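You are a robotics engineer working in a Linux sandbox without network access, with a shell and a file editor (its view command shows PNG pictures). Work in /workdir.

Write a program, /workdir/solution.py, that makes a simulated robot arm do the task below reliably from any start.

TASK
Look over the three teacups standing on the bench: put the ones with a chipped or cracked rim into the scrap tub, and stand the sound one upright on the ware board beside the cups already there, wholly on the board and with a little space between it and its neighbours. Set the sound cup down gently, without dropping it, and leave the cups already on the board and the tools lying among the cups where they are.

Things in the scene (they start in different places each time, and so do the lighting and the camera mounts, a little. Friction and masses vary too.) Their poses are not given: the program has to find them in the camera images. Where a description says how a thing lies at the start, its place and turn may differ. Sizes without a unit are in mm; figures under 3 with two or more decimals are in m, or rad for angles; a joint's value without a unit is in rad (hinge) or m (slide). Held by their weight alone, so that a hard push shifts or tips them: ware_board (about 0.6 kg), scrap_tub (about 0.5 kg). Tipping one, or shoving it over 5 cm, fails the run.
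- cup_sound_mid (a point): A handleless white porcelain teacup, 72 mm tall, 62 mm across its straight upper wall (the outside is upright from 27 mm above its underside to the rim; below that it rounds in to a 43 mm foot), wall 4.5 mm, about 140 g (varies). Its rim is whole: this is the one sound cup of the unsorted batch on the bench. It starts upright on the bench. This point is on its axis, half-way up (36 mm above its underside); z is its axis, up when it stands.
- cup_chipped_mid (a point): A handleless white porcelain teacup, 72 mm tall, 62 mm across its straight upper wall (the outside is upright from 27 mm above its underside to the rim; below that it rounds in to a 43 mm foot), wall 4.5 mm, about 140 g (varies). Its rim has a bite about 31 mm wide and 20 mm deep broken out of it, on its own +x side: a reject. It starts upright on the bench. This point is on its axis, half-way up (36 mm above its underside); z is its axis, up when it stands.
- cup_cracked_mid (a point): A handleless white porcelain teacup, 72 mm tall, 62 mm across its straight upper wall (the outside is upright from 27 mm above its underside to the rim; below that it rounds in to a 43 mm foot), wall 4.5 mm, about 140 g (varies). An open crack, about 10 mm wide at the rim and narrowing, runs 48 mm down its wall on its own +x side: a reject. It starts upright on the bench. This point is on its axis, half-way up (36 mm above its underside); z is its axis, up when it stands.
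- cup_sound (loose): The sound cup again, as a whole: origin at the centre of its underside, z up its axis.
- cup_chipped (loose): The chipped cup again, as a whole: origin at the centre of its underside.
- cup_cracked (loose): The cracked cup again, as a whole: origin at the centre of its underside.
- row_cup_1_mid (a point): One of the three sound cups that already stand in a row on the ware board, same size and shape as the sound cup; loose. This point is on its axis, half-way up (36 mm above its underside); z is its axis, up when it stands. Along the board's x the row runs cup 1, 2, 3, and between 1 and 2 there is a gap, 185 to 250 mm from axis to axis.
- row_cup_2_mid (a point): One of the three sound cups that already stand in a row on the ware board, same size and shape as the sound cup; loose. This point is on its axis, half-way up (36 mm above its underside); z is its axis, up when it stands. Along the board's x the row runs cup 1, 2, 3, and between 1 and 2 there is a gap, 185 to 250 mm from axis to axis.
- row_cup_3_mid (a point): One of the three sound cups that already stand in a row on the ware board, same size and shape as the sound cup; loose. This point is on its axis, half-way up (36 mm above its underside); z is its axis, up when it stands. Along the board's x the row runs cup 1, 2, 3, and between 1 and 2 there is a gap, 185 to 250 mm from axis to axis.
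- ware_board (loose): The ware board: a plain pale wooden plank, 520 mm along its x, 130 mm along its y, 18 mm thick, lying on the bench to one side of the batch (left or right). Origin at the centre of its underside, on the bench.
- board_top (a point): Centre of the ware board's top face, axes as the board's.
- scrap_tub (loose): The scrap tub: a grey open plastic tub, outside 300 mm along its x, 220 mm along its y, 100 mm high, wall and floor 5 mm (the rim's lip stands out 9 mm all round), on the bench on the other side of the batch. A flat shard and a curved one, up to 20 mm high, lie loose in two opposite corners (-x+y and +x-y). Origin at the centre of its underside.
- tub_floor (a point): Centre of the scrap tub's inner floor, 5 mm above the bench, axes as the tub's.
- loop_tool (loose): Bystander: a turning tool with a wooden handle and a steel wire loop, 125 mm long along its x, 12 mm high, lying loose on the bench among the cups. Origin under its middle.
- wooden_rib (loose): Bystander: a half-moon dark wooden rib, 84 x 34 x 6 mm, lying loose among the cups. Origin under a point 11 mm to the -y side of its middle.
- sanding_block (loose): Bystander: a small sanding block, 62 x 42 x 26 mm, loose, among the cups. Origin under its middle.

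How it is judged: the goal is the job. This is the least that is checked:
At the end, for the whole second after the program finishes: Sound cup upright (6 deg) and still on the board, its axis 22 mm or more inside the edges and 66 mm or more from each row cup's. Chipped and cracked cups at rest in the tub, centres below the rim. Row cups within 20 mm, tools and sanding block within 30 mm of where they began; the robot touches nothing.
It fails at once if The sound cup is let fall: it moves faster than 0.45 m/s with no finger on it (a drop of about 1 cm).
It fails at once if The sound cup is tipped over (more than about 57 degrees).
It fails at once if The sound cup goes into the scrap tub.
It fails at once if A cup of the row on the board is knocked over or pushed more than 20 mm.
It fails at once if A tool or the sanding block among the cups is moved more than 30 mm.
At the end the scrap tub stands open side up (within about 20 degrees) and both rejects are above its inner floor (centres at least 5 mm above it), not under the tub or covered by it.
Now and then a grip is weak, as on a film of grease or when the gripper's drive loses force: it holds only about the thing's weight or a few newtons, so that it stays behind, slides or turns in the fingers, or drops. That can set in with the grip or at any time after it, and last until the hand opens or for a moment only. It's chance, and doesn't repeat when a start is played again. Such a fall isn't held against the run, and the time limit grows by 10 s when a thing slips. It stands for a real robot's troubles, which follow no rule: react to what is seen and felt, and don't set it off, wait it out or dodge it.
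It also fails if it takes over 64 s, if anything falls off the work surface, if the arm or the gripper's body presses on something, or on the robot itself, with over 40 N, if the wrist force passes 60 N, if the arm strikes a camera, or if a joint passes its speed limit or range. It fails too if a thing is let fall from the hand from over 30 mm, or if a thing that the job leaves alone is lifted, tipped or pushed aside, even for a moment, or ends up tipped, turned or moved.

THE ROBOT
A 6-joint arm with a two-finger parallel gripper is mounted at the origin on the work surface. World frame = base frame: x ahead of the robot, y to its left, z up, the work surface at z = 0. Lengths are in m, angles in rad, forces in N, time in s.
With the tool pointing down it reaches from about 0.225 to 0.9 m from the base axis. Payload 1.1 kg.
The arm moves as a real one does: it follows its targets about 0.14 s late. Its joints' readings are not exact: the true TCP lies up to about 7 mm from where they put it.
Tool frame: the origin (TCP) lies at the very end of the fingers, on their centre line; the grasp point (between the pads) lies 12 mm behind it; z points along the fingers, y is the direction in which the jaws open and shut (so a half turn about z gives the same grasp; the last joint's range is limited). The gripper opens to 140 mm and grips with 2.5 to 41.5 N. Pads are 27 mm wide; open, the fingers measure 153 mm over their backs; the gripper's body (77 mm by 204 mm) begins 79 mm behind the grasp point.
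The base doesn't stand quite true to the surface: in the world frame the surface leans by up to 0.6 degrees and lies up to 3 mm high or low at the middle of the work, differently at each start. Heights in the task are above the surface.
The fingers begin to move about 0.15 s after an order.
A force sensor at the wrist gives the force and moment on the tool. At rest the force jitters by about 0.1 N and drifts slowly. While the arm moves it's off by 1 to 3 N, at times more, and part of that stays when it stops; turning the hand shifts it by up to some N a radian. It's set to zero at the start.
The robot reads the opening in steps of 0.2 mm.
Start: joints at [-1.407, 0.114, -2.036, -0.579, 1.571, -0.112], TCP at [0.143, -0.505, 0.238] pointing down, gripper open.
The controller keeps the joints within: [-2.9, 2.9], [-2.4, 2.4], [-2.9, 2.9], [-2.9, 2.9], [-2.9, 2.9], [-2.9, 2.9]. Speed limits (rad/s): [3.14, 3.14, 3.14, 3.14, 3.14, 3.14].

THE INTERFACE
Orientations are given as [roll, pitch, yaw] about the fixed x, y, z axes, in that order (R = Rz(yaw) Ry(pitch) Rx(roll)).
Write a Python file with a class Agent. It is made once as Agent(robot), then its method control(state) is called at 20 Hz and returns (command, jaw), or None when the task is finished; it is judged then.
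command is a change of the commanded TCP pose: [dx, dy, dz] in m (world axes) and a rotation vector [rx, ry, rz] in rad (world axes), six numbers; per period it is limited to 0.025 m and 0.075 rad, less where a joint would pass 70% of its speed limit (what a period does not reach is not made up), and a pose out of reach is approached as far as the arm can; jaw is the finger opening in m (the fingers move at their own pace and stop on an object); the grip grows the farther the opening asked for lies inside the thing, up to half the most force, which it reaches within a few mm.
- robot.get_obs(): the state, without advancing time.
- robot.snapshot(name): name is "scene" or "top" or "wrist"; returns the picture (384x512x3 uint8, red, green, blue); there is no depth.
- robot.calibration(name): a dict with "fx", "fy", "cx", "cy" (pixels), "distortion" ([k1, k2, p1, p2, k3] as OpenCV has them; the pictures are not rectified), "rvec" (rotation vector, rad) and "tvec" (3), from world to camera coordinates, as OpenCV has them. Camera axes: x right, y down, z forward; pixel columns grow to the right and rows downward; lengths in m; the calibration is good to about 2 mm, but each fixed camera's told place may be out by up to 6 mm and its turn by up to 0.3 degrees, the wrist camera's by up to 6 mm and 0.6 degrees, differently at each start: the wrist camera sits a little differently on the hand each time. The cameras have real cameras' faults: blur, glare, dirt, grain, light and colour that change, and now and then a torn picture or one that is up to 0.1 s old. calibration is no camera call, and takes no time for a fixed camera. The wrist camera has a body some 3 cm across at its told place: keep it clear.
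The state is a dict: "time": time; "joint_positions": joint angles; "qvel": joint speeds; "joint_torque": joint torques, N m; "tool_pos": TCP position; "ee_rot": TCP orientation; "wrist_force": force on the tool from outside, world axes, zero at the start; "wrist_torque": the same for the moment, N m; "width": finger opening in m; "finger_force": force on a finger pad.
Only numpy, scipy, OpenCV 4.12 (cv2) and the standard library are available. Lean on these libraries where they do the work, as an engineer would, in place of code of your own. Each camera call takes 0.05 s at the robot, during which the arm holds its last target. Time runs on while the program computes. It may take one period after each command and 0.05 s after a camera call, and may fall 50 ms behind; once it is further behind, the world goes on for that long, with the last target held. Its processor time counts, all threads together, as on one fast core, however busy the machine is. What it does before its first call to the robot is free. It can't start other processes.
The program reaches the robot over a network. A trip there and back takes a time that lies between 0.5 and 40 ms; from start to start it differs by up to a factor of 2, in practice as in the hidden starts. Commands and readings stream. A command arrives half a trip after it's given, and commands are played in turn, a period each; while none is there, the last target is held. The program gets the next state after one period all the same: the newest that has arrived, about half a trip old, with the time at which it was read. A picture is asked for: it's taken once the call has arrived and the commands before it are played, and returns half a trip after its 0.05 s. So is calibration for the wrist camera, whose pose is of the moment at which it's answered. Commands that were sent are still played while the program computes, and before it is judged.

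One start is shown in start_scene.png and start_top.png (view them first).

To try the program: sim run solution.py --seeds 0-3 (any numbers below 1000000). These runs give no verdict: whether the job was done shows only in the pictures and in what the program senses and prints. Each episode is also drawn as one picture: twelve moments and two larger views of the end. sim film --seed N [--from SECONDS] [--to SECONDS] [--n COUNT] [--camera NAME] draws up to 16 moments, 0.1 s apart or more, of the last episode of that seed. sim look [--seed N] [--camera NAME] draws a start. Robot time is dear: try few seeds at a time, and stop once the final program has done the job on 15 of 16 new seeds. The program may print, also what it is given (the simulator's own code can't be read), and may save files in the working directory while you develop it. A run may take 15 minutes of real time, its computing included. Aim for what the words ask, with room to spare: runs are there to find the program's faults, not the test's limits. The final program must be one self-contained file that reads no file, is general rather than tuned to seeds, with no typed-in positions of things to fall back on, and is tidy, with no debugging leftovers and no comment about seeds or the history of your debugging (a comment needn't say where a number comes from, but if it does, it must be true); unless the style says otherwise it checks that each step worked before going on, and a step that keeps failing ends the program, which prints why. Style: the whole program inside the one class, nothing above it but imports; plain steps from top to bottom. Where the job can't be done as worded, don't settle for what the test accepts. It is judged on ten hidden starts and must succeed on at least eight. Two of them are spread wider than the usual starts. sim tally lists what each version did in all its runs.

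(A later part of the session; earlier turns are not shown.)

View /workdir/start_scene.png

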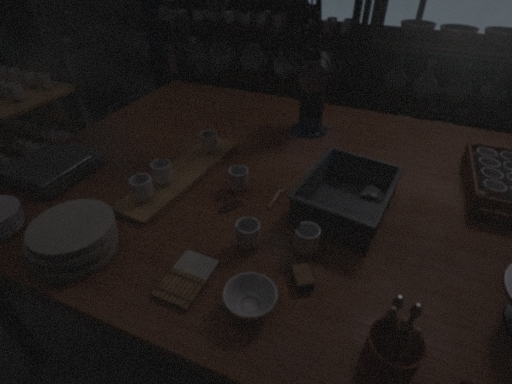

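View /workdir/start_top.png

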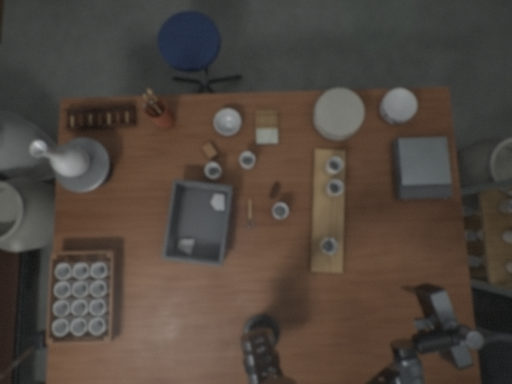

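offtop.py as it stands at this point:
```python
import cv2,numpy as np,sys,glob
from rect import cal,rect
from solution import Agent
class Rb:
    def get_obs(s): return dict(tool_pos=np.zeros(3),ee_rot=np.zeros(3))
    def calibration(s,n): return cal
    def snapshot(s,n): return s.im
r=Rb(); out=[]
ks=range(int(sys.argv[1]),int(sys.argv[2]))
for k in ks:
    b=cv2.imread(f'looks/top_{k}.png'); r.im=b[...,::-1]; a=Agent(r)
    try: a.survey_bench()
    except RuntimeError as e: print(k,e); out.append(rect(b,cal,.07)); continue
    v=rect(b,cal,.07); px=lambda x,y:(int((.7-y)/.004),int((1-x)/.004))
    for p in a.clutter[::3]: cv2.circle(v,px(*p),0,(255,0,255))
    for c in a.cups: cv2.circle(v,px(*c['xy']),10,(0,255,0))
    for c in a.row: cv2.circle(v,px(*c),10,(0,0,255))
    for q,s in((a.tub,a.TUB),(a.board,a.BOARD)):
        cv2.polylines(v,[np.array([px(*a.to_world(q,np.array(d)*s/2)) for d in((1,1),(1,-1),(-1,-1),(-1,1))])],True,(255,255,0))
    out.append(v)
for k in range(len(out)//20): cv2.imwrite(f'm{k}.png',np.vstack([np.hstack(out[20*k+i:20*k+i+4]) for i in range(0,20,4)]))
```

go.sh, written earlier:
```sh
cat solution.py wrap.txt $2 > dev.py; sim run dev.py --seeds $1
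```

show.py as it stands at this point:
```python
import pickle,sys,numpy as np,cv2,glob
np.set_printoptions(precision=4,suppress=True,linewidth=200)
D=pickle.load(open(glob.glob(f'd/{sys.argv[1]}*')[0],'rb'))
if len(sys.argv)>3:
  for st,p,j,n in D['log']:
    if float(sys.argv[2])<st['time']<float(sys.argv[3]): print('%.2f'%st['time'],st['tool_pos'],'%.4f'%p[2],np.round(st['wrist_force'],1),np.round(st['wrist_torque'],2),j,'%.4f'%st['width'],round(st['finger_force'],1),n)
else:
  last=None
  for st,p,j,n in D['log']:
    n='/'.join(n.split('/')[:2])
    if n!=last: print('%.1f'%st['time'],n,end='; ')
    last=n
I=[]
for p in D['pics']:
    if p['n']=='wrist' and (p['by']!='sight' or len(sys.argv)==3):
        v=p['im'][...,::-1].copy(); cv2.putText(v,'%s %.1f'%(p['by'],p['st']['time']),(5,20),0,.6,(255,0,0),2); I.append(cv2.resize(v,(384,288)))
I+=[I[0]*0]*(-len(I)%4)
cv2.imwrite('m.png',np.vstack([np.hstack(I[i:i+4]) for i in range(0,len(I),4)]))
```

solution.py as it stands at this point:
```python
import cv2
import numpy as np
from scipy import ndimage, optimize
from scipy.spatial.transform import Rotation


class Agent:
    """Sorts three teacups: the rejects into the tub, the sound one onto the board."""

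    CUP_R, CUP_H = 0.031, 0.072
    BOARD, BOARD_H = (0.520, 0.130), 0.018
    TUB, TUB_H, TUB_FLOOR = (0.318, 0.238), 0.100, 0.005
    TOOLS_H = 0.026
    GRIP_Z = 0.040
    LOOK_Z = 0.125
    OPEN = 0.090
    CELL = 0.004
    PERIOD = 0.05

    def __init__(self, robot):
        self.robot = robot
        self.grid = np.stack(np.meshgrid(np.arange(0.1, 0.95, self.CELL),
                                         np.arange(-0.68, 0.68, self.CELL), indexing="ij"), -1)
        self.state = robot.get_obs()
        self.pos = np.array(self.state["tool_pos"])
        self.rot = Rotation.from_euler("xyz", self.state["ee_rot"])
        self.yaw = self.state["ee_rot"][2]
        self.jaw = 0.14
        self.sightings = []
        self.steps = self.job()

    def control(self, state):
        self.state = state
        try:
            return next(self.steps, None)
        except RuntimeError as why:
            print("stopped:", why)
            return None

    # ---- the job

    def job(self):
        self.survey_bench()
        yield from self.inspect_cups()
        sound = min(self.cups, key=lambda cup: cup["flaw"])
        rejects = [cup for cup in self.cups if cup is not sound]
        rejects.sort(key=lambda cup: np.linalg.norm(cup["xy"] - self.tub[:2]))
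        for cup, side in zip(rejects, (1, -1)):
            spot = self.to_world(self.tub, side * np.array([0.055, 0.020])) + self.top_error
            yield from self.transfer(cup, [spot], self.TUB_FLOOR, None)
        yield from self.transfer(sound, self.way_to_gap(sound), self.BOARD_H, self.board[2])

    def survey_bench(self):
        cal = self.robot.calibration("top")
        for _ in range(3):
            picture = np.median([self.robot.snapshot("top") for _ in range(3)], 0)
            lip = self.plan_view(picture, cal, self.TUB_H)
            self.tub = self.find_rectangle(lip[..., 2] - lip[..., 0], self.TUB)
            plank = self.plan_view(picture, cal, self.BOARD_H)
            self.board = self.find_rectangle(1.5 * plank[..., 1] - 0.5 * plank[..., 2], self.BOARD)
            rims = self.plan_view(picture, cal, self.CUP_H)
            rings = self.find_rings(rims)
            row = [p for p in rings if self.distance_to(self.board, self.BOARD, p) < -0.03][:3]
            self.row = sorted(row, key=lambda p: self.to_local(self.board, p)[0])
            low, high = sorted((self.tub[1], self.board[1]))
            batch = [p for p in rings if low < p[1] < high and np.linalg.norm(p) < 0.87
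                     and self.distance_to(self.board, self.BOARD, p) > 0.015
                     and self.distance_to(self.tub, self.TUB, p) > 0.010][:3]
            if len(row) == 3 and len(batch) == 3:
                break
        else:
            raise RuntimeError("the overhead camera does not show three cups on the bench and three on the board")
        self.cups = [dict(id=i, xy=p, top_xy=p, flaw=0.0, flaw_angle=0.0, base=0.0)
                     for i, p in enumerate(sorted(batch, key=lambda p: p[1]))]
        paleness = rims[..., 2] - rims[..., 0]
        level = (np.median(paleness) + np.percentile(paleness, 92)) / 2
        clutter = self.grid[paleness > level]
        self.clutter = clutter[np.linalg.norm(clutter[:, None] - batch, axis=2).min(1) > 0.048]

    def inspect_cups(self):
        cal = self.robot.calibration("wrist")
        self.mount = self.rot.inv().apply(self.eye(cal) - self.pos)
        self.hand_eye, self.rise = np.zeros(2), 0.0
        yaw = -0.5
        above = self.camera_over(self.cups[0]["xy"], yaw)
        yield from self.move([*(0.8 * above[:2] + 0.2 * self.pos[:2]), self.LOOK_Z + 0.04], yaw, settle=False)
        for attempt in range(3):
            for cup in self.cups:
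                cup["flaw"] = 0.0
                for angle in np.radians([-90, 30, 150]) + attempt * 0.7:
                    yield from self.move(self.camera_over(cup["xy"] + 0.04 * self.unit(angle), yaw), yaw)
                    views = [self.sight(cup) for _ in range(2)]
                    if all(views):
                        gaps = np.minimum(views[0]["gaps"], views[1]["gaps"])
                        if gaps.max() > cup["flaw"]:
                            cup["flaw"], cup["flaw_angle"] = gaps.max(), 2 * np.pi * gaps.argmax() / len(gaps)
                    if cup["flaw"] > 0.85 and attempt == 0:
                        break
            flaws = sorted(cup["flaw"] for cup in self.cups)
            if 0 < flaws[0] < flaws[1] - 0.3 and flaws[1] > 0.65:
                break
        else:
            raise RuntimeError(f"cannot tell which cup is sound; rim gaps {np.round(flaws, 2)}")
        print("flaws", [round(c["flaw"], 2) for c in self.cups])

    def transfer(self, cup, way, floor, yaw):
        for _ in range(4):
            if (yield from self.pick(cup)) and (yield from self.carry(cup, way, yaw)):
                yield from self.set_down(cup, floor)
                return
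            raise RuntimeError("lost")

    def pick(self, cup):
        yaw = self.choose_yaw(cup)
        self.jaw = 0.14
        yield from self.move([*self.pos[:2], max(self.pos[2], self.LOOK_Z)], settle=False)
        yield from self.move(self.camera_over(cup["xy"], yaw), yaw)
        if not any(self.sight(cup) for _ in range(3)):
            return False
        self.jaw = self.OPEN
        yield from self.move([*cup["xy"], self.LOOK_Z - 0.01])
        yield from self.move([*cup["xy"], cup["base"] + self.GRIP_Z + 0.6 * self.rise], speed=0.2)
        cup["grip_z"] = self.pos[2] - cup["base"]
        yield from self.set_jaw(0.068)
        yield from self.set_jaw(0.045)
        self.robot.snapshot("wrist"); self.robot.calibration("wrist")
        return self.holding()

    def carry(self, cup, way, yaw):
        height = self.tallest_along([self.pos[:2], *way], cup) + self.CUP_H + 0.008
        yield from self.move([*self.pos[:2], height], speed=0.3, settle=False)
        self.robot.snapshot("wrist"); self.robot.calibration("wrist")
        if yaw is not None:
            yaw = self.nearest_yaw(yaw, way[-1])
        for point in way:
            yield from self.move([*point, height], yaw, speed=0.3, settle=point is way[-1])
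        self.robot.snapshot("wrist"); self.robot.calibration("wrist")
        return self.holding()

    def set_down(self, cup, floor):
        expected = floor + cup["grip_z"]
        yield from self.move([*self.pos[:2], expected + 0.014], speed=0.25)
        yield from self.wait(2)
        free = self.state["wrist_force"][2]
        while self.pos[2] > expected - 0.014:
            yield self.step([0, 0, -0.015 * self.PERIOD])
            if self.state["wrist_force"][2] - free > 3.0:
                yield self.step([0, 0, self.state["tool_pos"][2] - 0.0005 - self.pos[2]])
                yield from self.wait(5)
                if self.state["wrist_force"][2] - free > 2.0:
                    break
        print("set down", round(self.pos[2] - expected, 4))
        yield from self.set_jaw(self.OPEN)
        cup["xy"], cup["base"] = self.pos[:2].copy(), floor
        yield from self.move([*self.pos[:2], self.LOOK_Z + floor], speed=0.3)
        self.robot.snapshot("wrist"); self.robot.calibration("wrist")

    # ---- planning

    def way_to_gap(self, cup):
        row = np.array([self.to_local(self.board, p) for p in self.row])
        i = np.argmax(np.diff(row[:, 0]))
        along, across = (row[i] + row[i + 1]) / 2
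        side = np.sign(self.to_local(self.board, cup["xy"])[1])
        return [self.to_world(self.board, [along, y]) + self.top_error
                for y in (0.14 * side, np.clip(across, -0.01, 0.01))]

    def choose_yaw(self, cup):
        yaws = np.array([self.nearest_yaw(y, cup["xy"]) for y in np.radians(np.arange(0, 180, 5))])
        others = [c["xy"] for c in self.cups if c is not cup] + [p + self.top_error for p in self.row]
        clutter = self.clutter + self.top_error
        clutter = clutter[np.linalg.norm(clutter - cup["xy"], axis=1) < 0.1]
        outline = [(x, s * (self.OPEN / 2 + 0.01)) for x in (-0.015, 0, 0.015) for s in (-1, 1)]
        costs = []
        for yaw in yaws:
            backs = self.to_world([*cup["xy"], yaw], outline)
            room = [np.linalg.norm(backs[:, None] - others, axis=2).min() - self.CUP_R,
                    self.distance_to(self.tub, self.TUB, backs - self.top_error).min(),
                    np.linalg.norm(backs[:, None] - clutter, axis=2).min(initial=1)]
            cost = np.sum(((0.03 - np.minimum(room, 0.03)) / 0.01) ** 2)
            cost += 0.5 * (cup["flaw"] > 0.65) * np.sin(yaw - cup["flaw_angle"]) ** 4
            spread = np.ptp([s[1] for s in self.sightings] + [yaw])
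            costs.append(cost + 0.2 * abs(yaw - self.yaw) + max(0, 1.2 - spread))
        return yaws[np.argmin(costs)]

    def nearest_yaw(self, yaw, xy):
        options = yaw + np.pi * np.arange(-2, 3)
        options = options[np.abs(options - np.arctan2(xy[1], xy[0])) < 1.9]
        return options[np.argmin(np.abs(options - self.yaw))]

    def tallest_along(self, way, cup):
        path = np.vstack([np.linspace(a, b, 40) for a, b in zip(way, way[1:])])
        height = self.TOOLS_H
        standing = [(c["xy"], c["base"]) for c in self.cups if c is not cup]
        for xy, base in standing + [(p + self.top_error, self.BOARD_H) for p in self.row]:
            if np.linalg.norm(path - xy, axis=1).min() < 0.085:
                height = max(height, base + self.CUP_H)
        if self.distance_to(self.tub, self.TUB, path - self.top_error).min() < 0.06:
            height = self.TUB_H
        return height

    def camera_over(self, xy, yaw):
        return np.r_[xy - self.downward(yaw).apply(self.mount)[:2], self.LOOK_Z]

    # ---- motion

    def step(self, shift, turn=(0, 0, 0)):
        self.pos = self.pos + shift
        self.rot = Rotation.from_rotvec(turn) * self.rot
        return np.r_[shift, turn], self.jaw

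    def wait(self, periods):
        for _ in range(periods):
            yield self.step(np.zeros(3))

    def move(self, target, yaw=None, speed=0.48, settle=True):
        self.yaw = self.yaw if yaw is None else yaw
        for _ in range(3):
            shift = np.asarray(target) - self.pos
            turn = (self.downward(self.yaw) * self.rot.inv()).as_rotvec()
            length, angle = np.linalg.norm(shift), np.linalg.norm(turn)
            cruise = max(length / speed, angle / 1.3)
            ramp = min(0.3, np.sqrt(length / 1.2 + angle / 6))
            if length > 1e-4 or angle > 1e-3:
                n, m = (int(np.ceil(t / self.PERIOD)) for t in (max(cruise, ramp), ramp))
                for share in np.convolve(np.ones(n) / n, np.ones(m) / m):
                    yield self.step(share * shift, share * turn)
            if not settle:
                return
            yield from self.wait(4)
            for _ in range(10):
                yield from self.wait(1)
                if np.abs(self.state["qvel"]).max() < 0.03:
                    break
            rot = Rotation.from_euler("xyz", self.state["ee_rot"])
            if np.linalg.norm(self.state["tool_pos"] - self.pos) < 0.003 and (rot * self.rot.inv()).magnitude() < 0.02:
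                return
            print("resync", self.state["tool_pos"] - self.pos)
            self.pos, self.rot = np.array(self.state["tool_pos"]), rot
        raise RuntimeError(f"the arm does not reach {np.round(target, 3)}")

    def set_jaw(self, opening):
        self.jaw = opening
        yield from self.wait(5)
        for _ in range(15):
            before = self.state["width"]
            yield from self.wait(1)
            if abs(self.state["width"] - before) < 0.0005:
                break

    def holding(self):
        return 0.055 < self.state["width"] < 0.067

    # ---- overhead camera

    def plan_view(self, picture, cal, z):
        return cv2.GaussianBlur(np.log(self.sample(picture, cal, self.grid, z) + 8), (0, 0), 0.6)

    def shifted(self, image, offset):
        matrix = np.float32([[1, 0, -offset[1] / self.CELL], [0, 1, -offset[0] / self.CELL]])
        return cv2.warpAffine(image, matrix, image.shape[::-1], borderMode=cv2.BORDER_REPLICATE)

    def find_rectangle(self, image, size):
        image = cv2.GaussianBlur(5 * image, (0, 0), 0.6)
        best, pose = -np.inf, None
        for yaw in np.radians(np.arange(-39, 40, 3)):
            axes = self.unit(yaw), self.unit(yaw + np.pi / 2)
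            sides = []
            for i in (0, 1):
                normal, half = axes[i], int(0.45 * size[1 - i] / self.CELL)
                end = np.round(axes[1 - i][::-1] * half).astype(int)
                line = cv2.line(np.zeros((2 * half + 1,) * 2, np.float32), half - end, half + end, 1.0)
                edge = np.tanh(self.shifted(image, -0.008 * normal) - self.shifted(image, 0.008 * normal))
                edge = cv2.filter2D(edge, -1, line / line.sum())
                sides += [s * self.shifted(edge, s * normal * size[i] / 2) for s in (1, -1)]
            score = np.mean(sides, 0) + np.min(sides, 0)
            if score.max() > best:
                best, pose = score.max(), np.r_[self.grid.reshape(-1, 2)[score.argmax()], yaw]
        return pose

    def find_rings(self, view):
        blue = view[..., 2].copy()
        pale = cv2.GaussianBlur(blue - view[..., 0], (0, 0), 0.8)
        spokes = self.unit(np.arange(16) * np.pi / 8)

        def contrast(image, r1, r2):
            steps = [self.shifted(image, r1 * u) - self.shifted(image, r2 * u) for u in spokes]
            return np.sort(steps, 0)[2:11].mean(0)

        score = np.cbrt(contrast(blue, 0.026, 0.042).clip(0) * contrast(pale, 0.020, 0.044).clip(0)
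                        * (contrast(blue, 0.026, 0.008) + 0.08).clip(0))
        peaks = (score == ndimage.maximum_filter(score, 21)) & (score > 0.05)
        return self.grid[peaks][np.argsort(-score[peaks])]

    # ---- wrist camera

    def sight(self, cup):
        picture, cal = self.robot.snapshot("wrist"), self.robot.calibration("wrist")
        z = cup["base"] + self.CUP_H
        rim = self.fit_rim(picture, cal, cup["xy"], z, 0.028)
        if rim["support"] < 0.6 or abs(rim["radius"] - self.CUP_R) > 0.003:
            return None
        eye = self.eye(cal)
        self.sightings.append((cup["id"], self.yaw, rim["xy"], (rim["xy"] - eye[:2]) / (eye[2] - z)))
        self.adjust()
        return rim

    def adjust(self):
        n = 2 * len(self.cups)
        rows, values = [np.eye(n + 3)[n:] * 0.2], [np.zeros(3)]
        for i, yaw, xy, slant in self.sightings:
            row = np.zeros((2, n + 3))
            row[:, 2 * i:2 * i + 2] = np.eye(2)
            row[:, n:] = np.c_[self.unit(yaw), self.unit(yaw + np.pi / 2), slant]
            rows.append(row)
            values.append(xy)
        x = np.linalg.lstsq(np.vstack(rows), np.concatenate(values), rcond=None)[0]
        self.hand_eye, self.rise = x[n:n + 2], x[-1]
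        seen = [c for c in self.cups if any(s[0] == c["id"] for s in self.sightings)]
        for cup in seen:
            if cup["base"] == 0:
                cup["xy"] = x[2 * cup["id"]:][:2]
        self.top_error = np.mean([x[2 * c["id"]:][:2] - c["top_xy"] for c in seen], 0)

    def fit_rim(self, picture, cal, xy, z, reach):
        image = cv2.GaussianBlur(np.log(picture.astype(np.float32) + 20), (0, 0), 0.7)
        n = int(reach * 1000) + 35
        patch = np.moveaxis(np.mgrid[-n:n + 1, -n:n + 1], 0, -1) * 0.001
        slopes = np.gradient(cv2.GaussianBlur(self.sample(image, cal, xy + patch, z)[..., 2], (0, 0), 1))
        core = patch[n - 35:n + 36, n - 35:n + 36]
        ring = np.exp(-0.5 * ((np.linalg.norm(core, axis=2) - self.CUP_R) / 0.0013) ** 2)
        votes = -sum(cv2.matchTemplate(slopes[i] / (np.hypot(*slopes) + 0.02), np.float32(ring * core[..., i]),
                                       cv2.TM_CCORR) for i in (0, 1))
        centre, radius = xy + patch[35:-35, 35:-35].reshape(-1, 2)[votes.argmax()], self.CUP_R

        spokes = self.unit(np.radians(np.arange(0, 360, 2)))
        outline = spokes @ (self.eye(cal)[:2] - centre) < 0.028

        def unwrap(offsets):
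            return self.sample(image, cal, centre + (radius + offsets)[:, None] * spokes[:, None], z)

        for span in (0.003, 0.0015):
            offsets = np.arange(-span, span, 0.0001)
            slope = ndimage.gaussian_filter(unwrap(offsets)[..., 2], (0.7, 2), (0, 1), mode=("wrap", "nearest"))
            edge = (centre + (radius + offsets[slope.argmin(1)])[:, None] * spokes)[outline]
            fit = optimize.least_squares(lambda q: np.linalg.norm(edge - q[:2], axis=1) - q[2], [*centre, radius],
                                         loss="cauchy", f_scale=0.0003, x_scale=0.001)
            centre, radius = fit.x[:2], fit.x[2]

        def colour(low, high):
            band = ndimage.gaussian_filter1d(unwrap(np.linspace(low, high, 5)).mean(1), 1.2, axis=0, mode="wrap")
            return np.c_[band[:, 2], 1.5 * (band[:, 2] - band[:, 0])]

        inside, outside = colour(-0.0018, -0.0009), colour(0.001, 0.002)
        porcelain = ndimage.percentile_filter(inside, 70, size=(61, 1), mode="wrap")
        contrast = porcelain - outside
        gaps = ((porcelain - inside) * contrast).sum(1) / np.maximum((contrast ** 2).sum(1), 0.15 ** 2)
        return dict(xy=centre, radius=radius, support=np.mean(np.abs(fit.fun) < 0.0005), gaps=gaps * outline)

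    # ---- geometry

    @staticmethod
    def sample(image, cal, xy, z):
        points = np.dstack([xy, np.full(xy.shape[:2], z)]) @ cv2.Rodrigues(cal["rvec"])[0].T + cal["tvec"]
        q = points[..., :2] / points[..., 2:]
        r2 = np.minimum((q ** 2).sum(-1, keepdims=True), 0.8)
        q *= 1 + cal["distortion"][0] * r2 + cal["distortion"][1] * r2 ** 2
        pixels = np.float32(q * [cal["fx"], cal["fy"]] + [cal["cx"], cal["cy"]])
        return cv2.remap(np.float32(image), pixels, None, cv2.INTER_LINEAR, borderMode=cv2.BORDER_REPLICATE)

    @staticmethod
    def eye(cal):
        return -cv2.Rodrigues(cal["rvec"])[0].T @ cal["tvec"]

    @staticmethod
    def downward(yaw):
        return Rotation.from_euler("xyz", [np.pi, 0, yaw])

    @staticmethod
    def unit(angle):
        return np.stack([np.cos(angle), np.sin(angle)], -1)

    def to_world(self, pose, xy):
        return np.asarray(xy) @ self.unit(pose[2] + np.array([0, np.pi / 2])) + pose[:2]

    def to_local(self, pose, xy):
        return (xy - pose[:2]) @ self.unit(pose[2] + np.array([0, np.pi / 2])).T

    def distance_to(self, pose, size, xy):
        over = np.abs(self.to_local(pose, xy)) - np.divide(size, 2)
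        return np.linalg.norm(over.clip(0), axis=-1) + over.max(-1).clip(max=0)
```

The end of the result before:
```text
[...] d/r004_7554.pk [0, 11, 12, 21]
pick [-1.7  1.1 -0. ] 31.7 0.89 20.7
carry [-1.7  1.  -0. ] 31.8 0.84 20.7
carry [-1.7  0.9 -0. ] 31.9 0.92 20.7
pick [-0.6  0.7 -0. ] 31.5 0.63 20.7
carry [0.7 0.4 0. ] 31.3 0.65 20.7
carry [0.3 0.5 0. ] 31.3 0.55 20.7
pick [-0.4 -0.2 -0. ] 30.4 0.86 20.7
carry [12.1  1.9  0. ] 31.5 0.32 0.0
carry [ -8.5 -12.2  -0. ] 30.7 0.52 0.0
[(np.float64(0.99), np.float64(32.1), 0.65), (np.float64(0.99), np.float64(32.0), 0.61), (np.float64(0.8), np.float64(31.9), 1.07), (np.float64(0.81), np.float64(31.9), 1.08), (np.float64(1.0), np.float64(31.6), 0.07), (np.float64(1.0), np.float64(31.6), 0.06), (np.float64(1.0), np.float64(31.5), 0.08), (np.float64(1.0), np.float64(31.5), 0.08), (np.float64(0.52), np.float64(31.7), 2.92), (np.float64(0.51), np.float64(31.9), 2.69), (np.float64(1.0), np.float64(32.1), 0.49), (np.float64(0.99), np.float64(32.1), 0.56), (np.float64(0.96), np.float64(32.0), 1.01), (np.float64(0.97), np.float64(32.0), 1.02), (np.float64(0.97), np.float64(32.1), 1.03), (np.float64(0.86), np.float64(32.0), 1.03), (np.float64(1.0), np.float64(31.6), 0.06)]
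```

```bash
cd /workdir; cat > solution.py <<'E'
import cv2
import numpy as np
from scipy import ndimage, optimize
from scipy.spatial.transform import Rotation


class Agent:
    """Sorts three teacups: the rejects go into the tub, the sound one onto the ware board.

    The overhead camera finds tub, board and cups; the wrist camera inspects each rim and
    places each cup exactly. The steps are generators that yield one command per period.
    """

    CUP_R, CUP_H = 0.031, 0.072
    BOARD, BOARD_H = (0.520, 0.130), 0.018
    TUB, TUB_H, TUB_FLOOR = (0.318, 0.238), 0.100, 0.005  # outline with the lip
    TOOLS_H = 0.026
    GRIP_Z = 0.040  # fingertips above a standing cup's underside: clear of the tools
    LOOK_Z = 0.125  # fingertips while looking: clear of the tub
    WIDE, OPEN, SHUT = 0.140, 0.090, 0.050
    CELL = 0.004  # of the overhead plan views
    PERIOD = 0.05

    def __init__(self, robot):
        self.robot = robot
        self.grid = np.moveaxis(np.mgrid[0.1:0.95:self.CELL, -0.68:0.68:self.CELL], 0, -1)
        self.state = robot.get_obs()
        self.pos = np.array(self.state["tool_pos"])  # pos, rot, yaw and jaw are as commanded
        self.rot = Rotation.from_euler("xyz", self.state["ee_rot"])
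        self.yaw = self.state["ee_rot"][2]
        self.jaw = self.WIDE
        self.mount = self.rot.inv().apply(self.eye(robot.calibration("wrist")) - self.pos)
        self.hand_eye = np.zeros(2)  # error of the wrist camera's told place, turning with the hand
        self.rise = 0.0  # height of the bench as the wrist camera sees it
        self.top_error = np.zeros(2)  # from overhead-camera positions to wrist-camera positions
        self.steps = self.job()

    def control(self, state):
        self.state = state
        try:
            return next(self.steps, None)
        except RuntimeError as why:
            print("stopped:", why)
            return None

    # ---------------------------------------------------------------- the job

    def job(self):
        self.survey_bench()
        yield from self.inspect_cups()
        sound = min(self.cups, key=lambda cup: cup["flaw"])
        rejects = [cup for cup in self.cups if cup is not sound]
        rejects.sort(key=lambda cup: np.linalg.norm(cup["xy"] - self.tub[:2]))
        for cup in rejects:
            yield from self.scrap(cup)
        yield from self.shelve(sound)
        print("done: both rejects are in the tub and the sound cup stands on the board")

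    def survey_bench(self):
        """Finds tub, board, row cups, batch cups and other pale clutter from overhead."""
        for _ in range(3):
            lip, plank, rims = self.plan_views(self.TUB_H, self.BOARD_H, self.CUP_H)
            self.tub = self.find_rectangle(lip[..., 2] - lip[..., 0], self.TUB)
            self.board = self.find_rectangle(1.5 * plank[..., 1] - 0.5 * plank[..., 2], self.BOARD)
            rings = self.find_rings(rims)
            row = [p for p in rings if self.distance_to(self.board, self.BOARD, p) < -0.03][:3]
            self.row = np.array(sorted(row, key=lambda p: self.to_local(self.board, p)[0]))
            low, high = sorted((self.tub[1], self.board[1]))
            batch = [p for p in rings if low < p[1] < high and np.linalg.norm(p) < 0.87
                     and self.distance_to(self.board, self.BOARD, p) > 0.015
                     and self.distance_to(self.tub, self.TUB, p) > 0.010][:3]
            if len(row) == 3 and len(batch) == 3:
                gaps = np.linalg.norm(np.diff(self.row, axis=0), axis=1)
                if 0.17 < gaps.max() < 0.27:
                    break
        else:
            raise RuntimeError("the overhead camera does not show three cups on the bench and a row with a gap")
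        self.gap = self.to_local(self.board, self.row[gaps.argmax():][:2].mean(0))
        self.gap[1] = np.clip(self.gap[1], -0.01, 0.01)
        self.cups = [dict(xy=p, top_xy=p, base=0.0, axis=None, seen=[], touched=False, flaw=0.0, flaw_angle=0.0)
                     for p in sorted(batch, key=lambda p: p[1])]

        on_batch = np.linalg.norm(self.grid[:, :, None] - batch, axis=-1).min(-1) < 0.05
        self.bare_bench = cv2.inpaint(rims[..., 2] * 100, np.uint8(on_batch), 3, cv2.INPAINT_NS) / 100
        pale = rims[..., 2] - rims[..., 0]
        clutter = self.grid[(pale > np.percentile(pale, (50, 92)).mean()) & ~on_batch]
        self.clutter = clutter[(self.distance_to(self.board, self.BOARD, clutter) > 0.02)
                               & (self.distance_to(self.tub, self.TUB, clutter) > 0.02)]

    def inspect_cups(self):
        """Views each rim from three sides, or until it shows a gap; exactly one rim must be whole."""
        yaw = -0.5
        first = self.camera_over(self.cups[0]["xy"], yaw)
        yield from self.move([*(0.8 * first[:2] + 0.2 * self.pos[:2]), self.LOOK_Z + 0.04], yaw, settle=False)
        for yaw in (yaw, yaw + 1.0, yaw - 0.6):
            for cup in self.cups:
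                cup["flaw"], cup["views"] = 0.0, 0
                for offset in ((0.035, 0), (0, 0.035), (0, -0.035)):
                    yield from self.move(self.camera_over(cup["xy"], yaw, offset), yaw)
                    rims = [self.sight(cup), self.sight(cup)]
                    if not all(rims):
                        continue
                    cup["views"] += 1
                    gaps = np.minimum(rims[0]["gaps"], rims[1]["gaps"])  # a torn picture alone is no flaw
                    if gaps.max() > cup["flaw"]:
                        cup["flaw"], cup["flaw_angle"] = float(gaps.max()), 2 * np.pi * gaps.argmax() / len(gaps)
                    if cup["flaw"] > 0.85 and sum(c["flaw"] > 0.85 for c in self.cups) < 3:
                        break
            best, second, _ = sorted(self.cups, key=lambda cup: cup["flaw"])
            print("rim gaps:", [round(cup["flaw"], 2) for cup in self.cups])
            if best["views"] >= 2 and best["flaw"] < second["flaw"] - 0.3 and second["flaw"] > 0.65:
                return
        raise RuntimeError("cannot tell which cup is the sound one")

    def scrap(self, cup):
        for _ in range(5):
            if (yield from self.pick(cup)):
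                yield from self.deliver(cup, [self.spot_in_tub(cup)], self.TUB_FLOOR)
            yield from self.locate(cup)
            if cup["base"] == self.TUB_FLOOR:
                return
        raise RuntimeError("a reject could not be brought into the tub")

    def shelve(self, cup):
        for _ in range(5):
            if cup["axis"] is not None:
                raise RuntimeError("the sound cup lies on its side")
            if (yield from self.pick(cup)):
                yield from self.deliver(cup, self.way_to_gap(cup), self.BOARD_H, self.board[2])
            yield from self.locate(cup)
            miss = np.abs(self.to_local(self.board, cup["xy"] - self.top_error) - self.gap)
            if cup["axis"] is None and miss.max() < 0.014:
                return
        raise RuntimeError("the sound cup could not be stood on the board")

    # ---------------------------------------------------------------- handling one cup

    def pick(self, cup):
        """Grips the cup across its wall; returns whether the grip is firm."""
        if cup["axis"] is None:
            yaw = self.choose_yaw(cup)
            self.jaw = self.WIDE
            yield from self.move(self.camera_over(cup["xy"], yaw), yaw)
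            if not any(self.sight(cup) for _ in range(3)):
                return False
            xy, height = cup["xy"], self.GRIP_Z
        else:
            yaw = self.nearest_yaw(cup["axis"], cup["xy"])
            xy, height = cup["xy"] + 0.008 * self.unit(cup["axis"]), 0.021
        self.jaw = self.OPEN
        yield from self.move([*xy, self.LOOK_Z], yaw)
        return (yield from self.grip(cup, [*xy, cup["base"] + height + 0.6 * self.rise]))

    def grip(self, cup, point):
        """Goes down to the point unless something is in the way, and closes the fingers gently."""
        cup["touched"], cup["hang"] = True, point[2] - cup["base"]
        free = self.state["wrist_force"][2]
        if not (yield from self.move(point, speed=0.15, stop=lambda: self.state["wrist_force"][2] > free + 9)):
            print("something is in the way of the fingers")
            return False
        yield from self.set_jaw(2 * self.CUP_R + 0.006)
        yield from self.set_jaw(self.SHUT)
        yield from self.wait(3)
        if self.weak():
            print("the grip is not firm: letting go")
        return not self.weak()

    def deliver(self, cup, way, floor, yaw=None):
        """Lifts the cup, carries it along the way and sets it down; gives up when it is lost."""
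        way = [self.detour(cup, way[0]), *way]
        height = self.tallest_along(cup, [self.pos[:2], *way]) + self.CUP_H + 0.008  # clear even if it slides
        if not (yield from self.move([*self.pos[:2], height], speed=0.25, settle=False, stop=self.weak)):
            print("the grip weakened while lifting")
            yield from self.wait(5)
            yield from self.set_down(cup, cup["base"])
            return
        if yaw is not None:
            yaw = self.nearest_yaw(yaw, way[-1])
        for point in way:
            turn = yaw if point is not way[0] else None
            if not (yield from self.move([*point, height], turn, speed=0.27, settle=False, stop=self.empty)):
                print("the cup fell on the way")
                cup["xy"] = self.state["tool_pos"][:2]
                return
        yield from self.set_down(cup, floor)

    def set_down(self, cup, floor):
        """Lowers the cup until the floor is felt to carry it, however far it has slid in the fingers."""
        cup["xy"] = self.pos[:2]
        expected = floor + cup["hang"]
        start = min(self.pos[2], floor + self.CUP_H + 0.005)
        if not (yield from self.move([*self.pos[:2], start], speed=0.25, stop=self.empty)):
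            return
        yield from self.wait(2)
        free = min(self.state["wrist_force"][2], 0.0)
        while self.pos[2] > expected - 0.012 and not self.empty():
            yield self.step([0, 0, -self.PERIOD * (0.03 if self.pos[2] > expected + 0.008 else 0.015)])
            if self.state["wrist_force"][2] > free + 3.0:
                yield self.step([0, 0, self.state["tool_pos"][2] - 0.001 - self.pos[2]])
                yield from self.wait(5)
                if self.state["wrist_force"][2] > free + 2.0:
                    break
        print("set down", round(self.pos[2] - expected, 4))

    def locate(self, cup):
        """Lets go, backs off and finds out where the cup now is and how it lies."""
        yield from self.set_jaw(self.OPEN)
        cup["base"], cup["axis"] = self.floor_at(cup["xy"]), None
        yield from self.move([*self.pos[:2], max(self.pos[2], self.LOOK_Z + cup["base"])], speed=0.3)
        if not self.sight(cup):
            self.jaw = self.WIDE
            yield from self.move(self.camera_over(cup["xy"], self.yaw))
            if not self.sight(cup):
                yield from self.search(cup)
        cup["base"] = self.floor_at(cup["xy"])

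    def search(self, cup):
        """Finds a stray cup as the brightest new spot in the overhead view, then looks at it closely."""
        bearing = np.arctan2(cup["xy"][1], cup["xy"][0])
        aside = bearing - 0.9 if bearing > 0.3 or -0.3 < bearing < 0 else bearing + 0.9
        for _ in range(2):
            yield from self.move([*self.pos[:2], self.LOOK_Z + 0.03], settle=False)
            yield from self.move([*0.3 * self.unit(aside), self.LOOK_Z + 0.03], self.nearest_yaw(self.yaw, self.unit(aside)))
            change = self.plan_views(self.CUP_H)[0][..., 2] - self.bare_bench
            spots = self.contrast(cv2.GaussianBlur(change, (0, 0), 2), 0.016, 0.056)
            known = np.linalg.norm(self.grid[:, :, None] + self.top_error - self.others(cup), axis=-1).min(-1)
            away = np.linalg.norm(self.grid - cup["xy"], axis=-1)
            spots *= (known > 0.05) * (np.linalg.norm(self.grid, axis=-1) > 0.36) / (1 + (away / 0.3) ** 2)
            cup["xy"] = self.grid.reshape(-1, 2)[spots.argmax()] + self.top_error
            cup["base"] = self.floor_at(cup["xy"])
            print("search", cup["xy"], spots.max())
            if cup["base"] == self.TUB_FLOOR and spots.max() > 0.1:
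                return
            yaw = self.nearest_yaw(self.yaw, cup["xy"])
            yield from self.move(self.camera_over(cup["xy"], yaw, (0.025, 0)), yaw)
            if self.sight(cup) or self.sight_lying(cup):
                return
        raise RuntimeError("a cup that fell cannot be found again")

    def empty(self):
        return self.state["width"] < 2 * self.CUP_R - 0.007

    def weak(self):
        return self.empty() or self.state["finger_force"] < 15

    # ---------------------------------------------------------------- planning

    def others(self, cup):
        return np.vstack([[c["xy"] for c in self.cups if c is not cup], self.row + self.top_error])

    def floor_at(self, xy):
        if self.distance_to(self.tub, self.TUB, xy - self.top_error) < -0.015:
            return self.TUB_FLOOR
        return self.BOARD_H if self.distance_to(self.board, self.BOARD, xy - self.top_error) < 0 else 0.0

    def spot_in_tub(self, cup):
        """A place on the diagonal that has no shards, away from a cup that is already there."""
        spots = self.to_world(self.tub, [(0.058, 0.02), (-0.058, -0.02)]) + self.top_error
        room = np.linalg.norm(spots[:, None] - self.others(cup), axis=-1).min(1).clip(max=0.1)
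        return spots[np.argmax(room - 0.01 * np.linalg.norm(spots - cup["xy"], axis=1))]

    def way_to_gap(self, cup):
        """Alongside the board to the gap in the row, then straight in."""
        beside = np.clip(self.to_local(self.board, cup["xy"] - self.top_error)[1], -0.14, 0.14)
        return list(self.to_world(self.board, [(self.gap[0], beside), self.gap]) + self.top_error)

    def detour(self, cup, goal):
        """A point to go by so that the cup does not pass over another; the start itself if none is needed."""
        start = self.pos[:2]
        vias = [start] + [start + reach * self.unit(angle) for reach in (0.06, 0.12, 0.18)
                          for angle in np.radians(np.arange(0, 360, 20))]
        vias.sort(key=lambda via: np.linalg.norm(via - start) + np.linalg.norm(goal - via))
        for via in vias:
            path = np.vstack([np.linspace(start, via, 20), np.linspace(via, goal, 40)])
            path = path[self.distance_to(self.tub, self.TUB, path - self.top_error) > -0.03]
            if 0.3 < np.linalg.norm(via) < 0.8 and self.nearest(path, self.others(cup)) > 0.08:
                return via
        return start

    def tallest_along(self, cup, way):
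        path = np.vstack([np.linspace(a, b, 30) for a, b in zip(way, way[1:])])
        if (self.distance_to(self.tub, self.TUB, path - self.top_error).min() < 0.055
                or self.nearest(path, self.others(cup)) < 0.08
                or self.nearest(path - self.top_error, self.clutter) < 0.05):
            return self.TUB_H
        return self.TOOLS_H

    def choose_yaw(self, cup):
        """The turn of the hand that gives the fingers most room and keeps them off the flaw."""
        backs = [(x, side * (self.OPEN / 2 + 0.01)) for x in (-0.015, 0, 0.015) for side in (-1, 1)]
        past = [yaw for c in self.cups for yaw, _, _ in c["seen"]]

        def cost(yaw):
            fingers = self.to_world([*cup["xy"], yaw], backs)
            room = np.array([self.nearest(fingers, self.others(cup)) - self.CUP_R,
                             np.abs(self.distance_to(self.tub, self.TUB, fingers - self.top_error)).min(),
                             self.nearest(fingers - self.top_error, self.clutter)])
            crowding = np.sum((3 - 100 * room.clip(max=0.03)) ** 2)
            on_flaw = 0.5 * (cup["flaw"] > 0.65) * np.sin(yaw - cup["flaw_angle"]) ** 4
            unturned = max(0, 1.2 - np.ptp(past + [yaw]))  # a wide turn shows the wrist camera's error
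            return crowding + on_flaw + unturned + 0.2 * abs(yaw - self.yaw)

        return min((self.nearest_yaw(yaw, cup["xy"]) for yaw in np.radians(np.arange(0, 180, 5))), key=cost)

    def nearest_yaw(self, yaw, xy):
        """The yaw or its half turn, whichever is nearer and well inside the last joint's range at xy."""
        options = yaw + np.pi * np.arange(-2, 3)
        options = options[np.abs(options - np.arctan2(xy[1], xy[0])) < 1.9]
        return options[np.argmin(np.abs(options - self.yaw))]

    def camera_over(self, xy, yaw, offset=(0.01, 0)):
        """The TCP position that puts the wrist camera above xy, moved by an offset in the hand's axes."""
        return np.r_[xy + self.downward(yaw).apply([*offset, 0] - self.mount)[:2], self.LOOK_Z]

    # ---------------------------------------------------------------- motion

    def step(self, shift, turn=(0, 0, 0)):
        self.pos = self.pos + shift
        self.rot = Rotation.from_rotvec(turn) * self.rot
        return np.r_[shift, turn], self.jaw

    def wait(self, periods):
        for _ in range(periods):
            yield self.step(np.zeros(3))

    def move(self, target, yaw=None, speed=0.48, settle=True, stop=lambda: False):
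        """Goes straight to the target with ramped speed; returns False if stop() cuts the move short."""
        start_yaw, self.yaw = self.yaw, self.yaw if yaw is None else yaw
        for _ in range(3):
            shift, begin = np.asarray(target) - self.pos, self.rot
            turn = (self.downward(self.yaw) * begin.inv()).as_rotvec()
            if turn[2] * (self.yaw - start_yaw) < -1:  # more than a half turn: keep to the joint's range
                turn = turn * (1 - 2 * np.pi / np.linalg.norm(turn))
            length, angle = np.linalg.norm(shift), np.linalg.norm(turn)
            if length > 1e-4 or angle > 1e-3:
                ramp = min(0.3, np.sqrt(length / 1.2 + angle / 6))
                n, m = (int(np.ceil(t / self.PERIOD)) for t in (max(length / speed, angle / 1.3, ramp), ramp))
                for share in np.convolve(np.ones(n) / n, np.ones(m) / m):
                    if stop():
                        self.yaw = self.rot.as_euler("xyz")[2]
                        return False
                    yield self.step(share * shift, share * turn)
            if not settle:
                return True
            for period in range(15):
                if stop():
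                    return False
                if period > 4 and np.abs(self.state["qvel"]).max() < 0.03:
                    break
                yield from self.wait(1)
            rot = Rotation.from_euler("xyz", self.state["ee_rot"])
            if np.linalg.norm(self.state["tool_pos"] - self.pos) < 0.003 and (rot * self.rot.inv()).magnitude() < 0.02:
                return True
            print("resync", self.state["tool_pos"] - self.pos)
            self.pos, self.rot, start_yaw = np.array(self.state["tool_pos"]), rot, self.yaw
        raise RuntimeError(f"the arm does not reach {np.round(target, 3)}")

    def set_jaw(self, opening):
        self.jaw = opening
        yield from self.wait(5)
        for _ in range(15):
            before = self.state["width"]
            yield from self.wait(1)
            if abs(self.state["width"] - before) < 0.001:
                break

    # ---------------------------------------------------------------- overhead camera

    def plan_views(self, *heights):
        """The bench in log colour on the world grid, once for each height."""
        picture = np.median([self.robot.snapshot("top") for _ in range(3)], 0)
        cal = self.robot.calibration("top")
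        return [cv2.GaussianBlur(np.log(self.sample(picture, cal, self.grid, z) + 8), (0, 0), 0.6) for z in heights]

    def find_rectangle(self, image, size):
        """x, y and yaw of the rectangle whose four sides are all brighter inside than outside."""
        image = cv2.GaussianBlur(5 * image, (0, 0), 0.6)
        best, pose = -np.inf, None
        for yaw in np.radians(np.arange(-39, 40, 3)):
            axes = self.unit(yaw), self.unit(yaw + np.pi / 2)
            sides = []
            for i, normal in enumerate(axes):
                half = int(0.45 * size[1 - i] / self.CELL)
                end = np.round(axes[1 - i][::-1] * half).astype(int)
                line = cv2.line(np.zeros((2 * half + 1,) * 2, np.float32), half - end, half + end, 1.0)
                edge = np.tanh(self.shifted(image, -0.008 * normal) - self.shifted(image, 0.008 * normal))
                edge = cv2.filter2D(edge, -1, line / line.sum())
                sides += [side * self.shifted(edge, side * normal * size[i] / 2) for side in (1, -1)]
            score = np.mean(sides, 0) + np.min(sides, 0)
            if score.max() > best:
                best, pose = score.max(), np.r_[self.grid.reshape(-1, 2)[score.argmax()], yaw]
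        return pose

    def find_rings(self, view):
        """Centres of pale, cup-sized rings with a darker middle, best first."""
        blue = view[..., 2].copy()
        pale = cv2.GaussianBlur(blue - view[..., 0], (0, 0), 0.8)
        score = np.cbrt(self.contrast(blue, 0.026, 0.042).clip(0) * self.contrast(pale, 0.020, 0.044).clip(0)
                        * (self.contrast(blue, 0.026, 0.008) + 0.08).clip(0))
        peaks = (score == ndimage.maximum_filter(score, 21)) & (score > 0.05)
        return self.grid[peaks][np.argsort(-score[peaks])]

    def contrast(self, image, r1, r2):
        """How much brighter it is at radius r1 than at r2 around each cell, in most directions."""
        steps = [self.shifted(image, r1 * u) - self.shifted(image, r2 * u) for u in self.unit(np.arange(16) * np.pi / 8)]
        return np.sort(steps, 0)[2:11].mean(0)

    def shifted(self, image, offset):
        matrix = np.float32([[1, 0, -offset[1] / self.CELL], [0, 1, -offset[0] / self.CELL]])
        return cv2.warpAffine(image, matrix, image.shape[::-1], borderMode=cv2.BORDER_REPLICATE)

    # ---------------------------------------------------------------- wrist camera

    def wrist_view(self):
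        picture = self.robot.snapshot("wrist")
        return cv2.GaussianBlur(np.log(np.float32(picture) + 20), (0, 0), 0.7), self.robot.calibration("wrist")

    def sight(self, cup):
        """Looks for the cup standing near where it is thought to be; updates its place and returns its rim."""
        image, cal = self.wrist_view()
        z, eye = cup["base"] + self.CUP_H, self.eye(cal)
        rim = self.fit_rim(image, cal, cup["xy"], z)
        if (rim["support"] < 0.65 or abs(rim["radius"] - self.CUP_R - 0.0005) > 0.0025
                or self.nearest([rim["xy"]], self.others(cup)) < 0.045):
            return None
        sighting = self.yaw, rim["xy"], (rim["xy"] - eye[:2]) / (eye[2] - z)
        if not cup["touched"]:
            cup["seen"].append(sighting)
            self.calibrate()
        cup["xy"] = self.corrected(*sighting)
        return rim

    def sight_lying(self, cup):
        """Looks for the cup lying on its side; updates its middle and the direction of its mouth."""
        image, cal = self.wrist_view()
        z = cup["base"] + self.CUP_R
        half = np.array([(40, 0), (39, 16), (36, 31), (-9, 31), (-20, 30), (-29, 27), (-37, 21), (-39, 0)]) * 0.001
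        side = np.vstack([half, half[-2:0:-1] * (1, -1)])  # outline from above, mouth towards +x
        angles = np.radians(np.arange(0, 360, 5))
        score, xy, i = self.match_outline(image, cal, cup["xy"], z, [self.to_world([0, 0, a], side) for a in angles], 0.04)
        print("lying", score, xy, angles[i])
        if score < 0.4:
            return False
        cup["xy"], cup["axis"] = self.corrected(self.yaw, xy, np.zeros(2)), angles[i]
        return True

    def calibrate(self):
        """Solves for the errors that make views of one cup from different places and turns disagree."""
        cups = [cup for cup in self.cups if cup["seen"]]
        rows, values = [0.2 * np.eye(3)], [np.zeros(3)]
        for cup in cups:
            effects = np.array([np.c_[self.unit(yaw), self.unit(yaw + np.pi / 2), slant] for yaw, _, slant in cup["seen"]])
            places = np.array([xy for _, xy, _ in cup["seen"]])
            rows.append((effects - effects.mean(0)).reshape(-1, 3))
            values.append((places - places.mean(0)).ravel())
        errors = np.linalg.lstsq(np.vstack(rows), np.concatenate(values), rcond=None)[0]
        self.hand_eye, self.rise = errors[:2], errors[2]
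        self.top_error = np.mean([self.corrected(*cup["seen"][-1]) - cup["top_xy"] for cup in cups], 0)

    def corrected(self, yaw, xy, slant):
        return xy - self.to_world([0, 0, yaw], self.hand_eye) - slant * self.rise

    def match_outline(self, image, cal, xy, z, outlines, reach):
        """Score, place and index of the outline that best borders something bright within reach of xy."""
        half = int(1000 * np.abs(outlines).max()) + 4
        n = half + int(1000 * reach)
        patch = xy + 0.001 * np.moveaxis(np.mgrid[-n:n + 1, -n:n + 1], 0, -1)
        slopes = np.dstack(np.gradient(cv2.GaussianBlur(self.sample(image, cal, patch, z)[..., 2], (0, 0), 1)))
        slopes /= np.linalg.norm(slopes, axis=2, keepdims=True) + 0.02
        votes = []
        for outline in outlines:
            shape = cv2.fillConvexPoly(np.zeros((2 * half + 1,) * 2, np.float32),
                                       np.int32(16 * (half + 1000 * outline[:, ::-1])), 1.0, shift=4)
            normals = np.dstack(np.gradient(cv2.GaussianBlur(shape, (0, 0), 1)))
            votes.append(cv2.matchTemplate(slopes, normals, cv2.TM_CCORR) / np.linalg.norm(normals, axis=2).sum())
        i, row, column = np.unravel_index(np.argmax(votes), np.shape(votes))
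        return votes[i][row, column], patch[half + row, half + column], i

    def fit_rim(self, image, cal, xy, z):
        """Fits a circle to a rim at height z. Its gaps run from 0 (porcelain) to 1 (background shows through)."""
        spokes = self.unit(np.radians(np.arange(0, 360, 2)))
        _, centre, _ = self.match_outline(image, cal, xy, z, [self.CUP_R * spokes], 0.028)
        radius = self.CUP_R
        clear = spokes @ (self.eye(cal)[:2] - centre) < 0.028  # elsewhere the cup's own wall is behind the rim

        def unwrap(offsets):
            return self.sample(image, cal, centre + (radius + offsets)[:, None] * spokes[:, None], z)

        for span in (0.003, 0.0015):
            offsets = np.arange(-span, span, 0.0001)
            slope = ndimage.gaussian_filter(unwrap(offsets)[..., 2], (0.7, 2), (0, 1), mode=("wrap", "nearest"))
            edge = (centre + (radius + offsets[slope.argmin(1)])[:, None] * spokes)[clear]
            fit = optimize.least_squares(lambda q: np.linalg.norm(edge - q[:2], axis=1) - q[2], [*centre, radius],
                                         loss="cauchy", f_scale=0.0003, x_scale=0.001)
            centre, radius = fit.x[:2], fit.x[2]

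        def colour(low, high):
            band = ndimage.gaussian_filter1d(unwrap(np.linspace(low, high, 5)).mean(1), 1.2, axis=0, mode="wrap")
            return np.c_[band[:, 2], 1.5 * (band[:, 2] - band[:, 0])]

        inside, outside = colour(-0.0018, -0.0009), colour(0.001, 0.002)
        porcelain = ndimage.percentile_filter(inside, 70, size=(61, 1), mode="wrap")
        contrast = porcelain - outside
        gaps = ((porcelain - inside) * contrast).sum(1) / np.maximum((contrast ** 2).sum(1), 0.15 ** 2)
        framed = self.sample(np.pad(np.ones(np.subtract(image.shape[:2], 4)), 2), cal,
                             centre + (radius + 0.002) * spokes[None], z)[0] > 0.99
        return dict(xy=centre, radius=radius, support=np.mean(np.abs(fit.fun) < 0.0005),
                    gaps=gaps.clip(0, 1) * clear * framed)

    # ---------------------------------------------------------------- geometry

    @staticmethod
    def sample(image, cal, xy, z):
        """The picture's values at an array of world points at height z."""
        points = np.dstack([xy, np.full(xy.shape[:2], z)]) @ cv2.Rodrigues(cal["rvec"])[0].T + cal["tvec"]
        q = points[..., :2] / points[..., 2:]
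        r2 = np.minimum((q ** 2).sum(-1, keepdims=True), 0.8)
        q *= 1 + cal["distortion"][0] * r2 + cal["distortion"][1] * r2 ** 2
        pixels = np.float32(q * [cal["fx"], cal["fy"]] + [cal["cx"], cal["cy"]])
        return cv2.remap(np.float32(image), pixels, None, cv2.INTER_LINEAR, borderMode=cv2.BORDER_REPLICATE)

    @staticmethod
    def eye(cal):
        return -cv2.Rodrigues(cal["rvec"])[0].T @ cal["tvec"]

    @staticmethod
    def downward(yaw):
        return Rotation.from_euler("xyz", [np.pi, 0, yaw])

    @staticmethod
    def unit(angle):
        return np.stack([np.cos(angle), np.sin(angle)], -1)

    @staticmethod
    def nearest(points, others):
        return distance.cdist(points, others).min(initial=1.0)

    def to_world(self, pose, xy):
        return np.asarray(xy) @ self.unit(pose[2] + np.array([0, np.pi / 2])) + pose[:2]

    def to_local(self, pose, xy):
        return (xy - pose[:2]) @ self.unit(pose[2] + np.array([0, np.pi / 2])).T

    def distance_to(self, pose, size, xy):
        """Distance to a rectangle's outline, negative inside."""
        over = np.abs(self.to_local(pose, xy)) - np.divide(size, 2)
        return np.linalg.norm(over.clip(0), axis=-1) + over.max(-1).clip(max=0)
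E
sed -i 's/^from scipy.spatial.transform import Rotation/from scipy.spatial import distance\n&/' solution.py
sed -i "s/sys._getframe(1).f_code.co_name/sys._getframe(2).f_code.co_name+'.'+sys._getframe(3).f_code.co_name/; s/s.pics.append(dict(n=n,im=im,st=s.a.state/s.pics.append(dict(n=n,im=im,st=s.a.state/" wrap.txt
sed -i "s/(p\['by'\]!='sight' or len(sys.argv)==3)/(len(sys.argv)==3 or 'inspect' not in p['by'])/" show.py
python3 offtop.py 0 20
python3 - <<'E'
import cv2,numpy as np,pickle,glob
from solution import Agent
exec(open('offtop.py').read().split('r=Rb()')[0])
r=Rb(); r.im=cv2.imread('looks/top_7.png')[...,::-1]; a=Agent(r); a.survey_bench(); print(a.bare_bench.min(),a.bare_bench.max(),a.gap)
cv2.imwrite('m.png',cv2.resize(np.exp(a.bare_bench).clip(0,255),None,fx=2,fy=2))
for f in sorted(glob.glob('d/r*')):
    D=pickle.load(open(f,'rb'))
    for i,args,o in D['fits']:
        p=D['pics'][i]; im=cv2.GaussianBlur(np.log(np.float32(p['im'])+20),(0,0),.7)
        n=a.fit_rim(im,p['cal'],*args[:2]); print(np.round(n['xy']-o['xy'],4),round(n['support'],2),n['gaps'].max().round(2),end=' | ')
E
```

View /workdir/m.png

```text
2.8593497 5.4870424 [-0.0280663  -0.00053185]
[0. 0.] 0.93 1.0 | [0. 0.] 0.92 1.0 | [0. 0.] 1.0 0.05 | [0. 0.] 1.0 0.05 | [0. 0.] 1.0 0.11 | [ 0. -0.] 1.0 0.12 | [ 0.0005 -0.0002] 0.53 0.16 | [ 0.0003 -0.0002] 0.56 0.2 | [0. 0.] 0.85 1.0 | [0. 0.] 0.87 1.0 | [0. 0.] 0.97 1.0 | [0. 0.] 0.86 0.96 | [0. 0.] 1.0 0.04 | [0. 0.] 0.99 0.65 | [0. 0.] 0.99 0.61 | [0. 0.] 0.8 1.0 | [0. 0.] 0.81 1.0 | [0. 0.] 1.0 0.07 | [0. 0.] 1.0 0.06 | [0. 0.] 1.0 0.08 | [ 0. -0.] 1.0 0.08 | [0. 0.] 0.52 0.14 | [0. 0.] 0.51 0.19 | [0. 0.] 0.99 0.54 | [0. 0.] 0.99 0.56 | [0. 0.] 0.96 1.0 | [-0.  0.] 0.97 1.0 | [0. 0.] 0.97 1.0 | [ 0. -0.] 0.86 1.0 | [0. 0.] 1.0 0.06 | 
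[ WARN:0@0.820] global loadsave.cpp:1063 imwrite_ Unsupported depth image for selected encoder is fallbacked to CV_8U.
```

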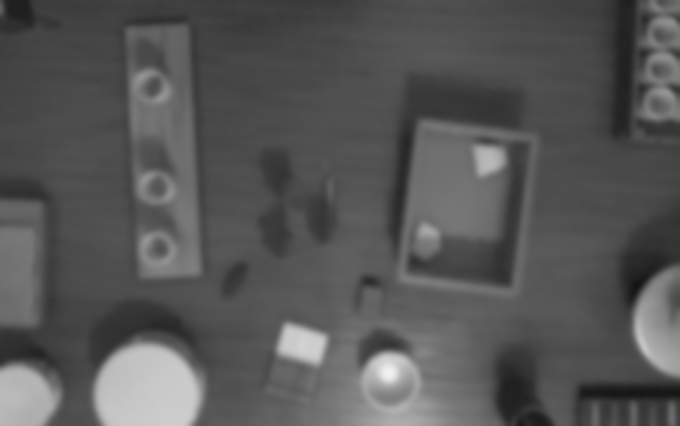

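```bash
cd /workdir; python3 - <<'E'
s=open('solution.py').read()
s=s.replace('''        on_batch = np.linalg.norm(self.grid[:, :, None] - batch, axis=-1).min(-1) < 0.05
        self.bare_bench = cv2.inpaint(rims[..., 2] * 100, np.uint8(on_batch), 3, cv2.INPAINT_NS) / 100
''','''        to_batch = np.linalg.norm(self.grid[:, :, None] - batch, axis=-1).min(-1)
        blue, on_batch = rims[..., 2], to_batch < 0.048
        wood = cv2.medianBlur(np.uint8(40 * blue), 51) / np.float32(40)
        self.bare_bench = np.where(on_batch | (to_batch < 0.12) & (blue < wood), wood, blue)  # no batch, no shadows
''')
open('solution.py','w').write(s)
E
sh go.sh 5-8
```

```text
seed 5: ran (41.06 s, 0.61 s of it while the program computed)
  peaks (forces smoothed over 0.04 s; joint_speed as a share of its limit): {'wrist_N': 8.83, 'joint_speed': 0.51}
  printed:
    rim gaps: [0.97, 1.0, 0.24]
    set down 0.0021
    set down 0.0042
    set down -0.0024
    done: both rejects are in the tub and the sound cup stands on the board
    d/r006_12193.pk e [ 4.3 -2.6] rise -0.2 top [ 4. -6.]
seed 6: ran (39.03 s, 0.6 s of it while the program computed)
  peaks (forces smoothed over 0.04 s; joint_speed as a share of its limit): {'wrist_N': 8.93, 'joint_speed': 0.35}
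  printed:
    rim gaps: [1.0, 0.99, 0.07]
    set down -0.0002
    set down -0.0001
    set down 0.0011
    done: both rejects are in the tub and the sound cup stands on the board
    d/r005_12192.pk e [-0.8 -2.4] rise 7.2 top [ 3.  -1.9]
seed 7: ran (45.15 s, 0.67 s of it while the program computed)
  peaks (forces smoothed over 0.04 s; joint_speed as a share of its limit): {'wrist_N': 14.43, 'joint_speed': 0.52}
  printed:
    rim gaps: [0.05, 0.92, 1.0]
    set down 0.002
    set down 0.0007
    set down -0.0099
    done: both rejects are in the tub and the sound cup stands on the board
    d/r008_12194.pk e [-1.   0.9] rise 3.4 top [-1.6 -3.4]
seed 8: ran (45.33 s, 0.68 s of it while the program computed)
  peaks (forces smoothed over 0.04 s; joint_speed as a share of its limit): {'wrist_N': 9.08, 'joint_speed': 0.58}
  printed:
    rim gaps: [1.0, 0.15, 1.0]
    set down -0.0038
    set down 0.0005
    set down 0.0005
    done: both rejects are in the tub and the sound cup stands on the board
    d/r007_12196.pk e [-1.9  0.4] rise 2.7 top [4.7 2.3]
seed 5 drawn, picture: /workdir/pics/film_10_5.png
seed 6 drawn, picture: /workdir/pics/film_10_6.png
seed 7 drawn, picture: /workdir/pics/film_10_7.png
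seed 8 drawn, picture: /workdir/pics/film_10_8.png
4 run
```

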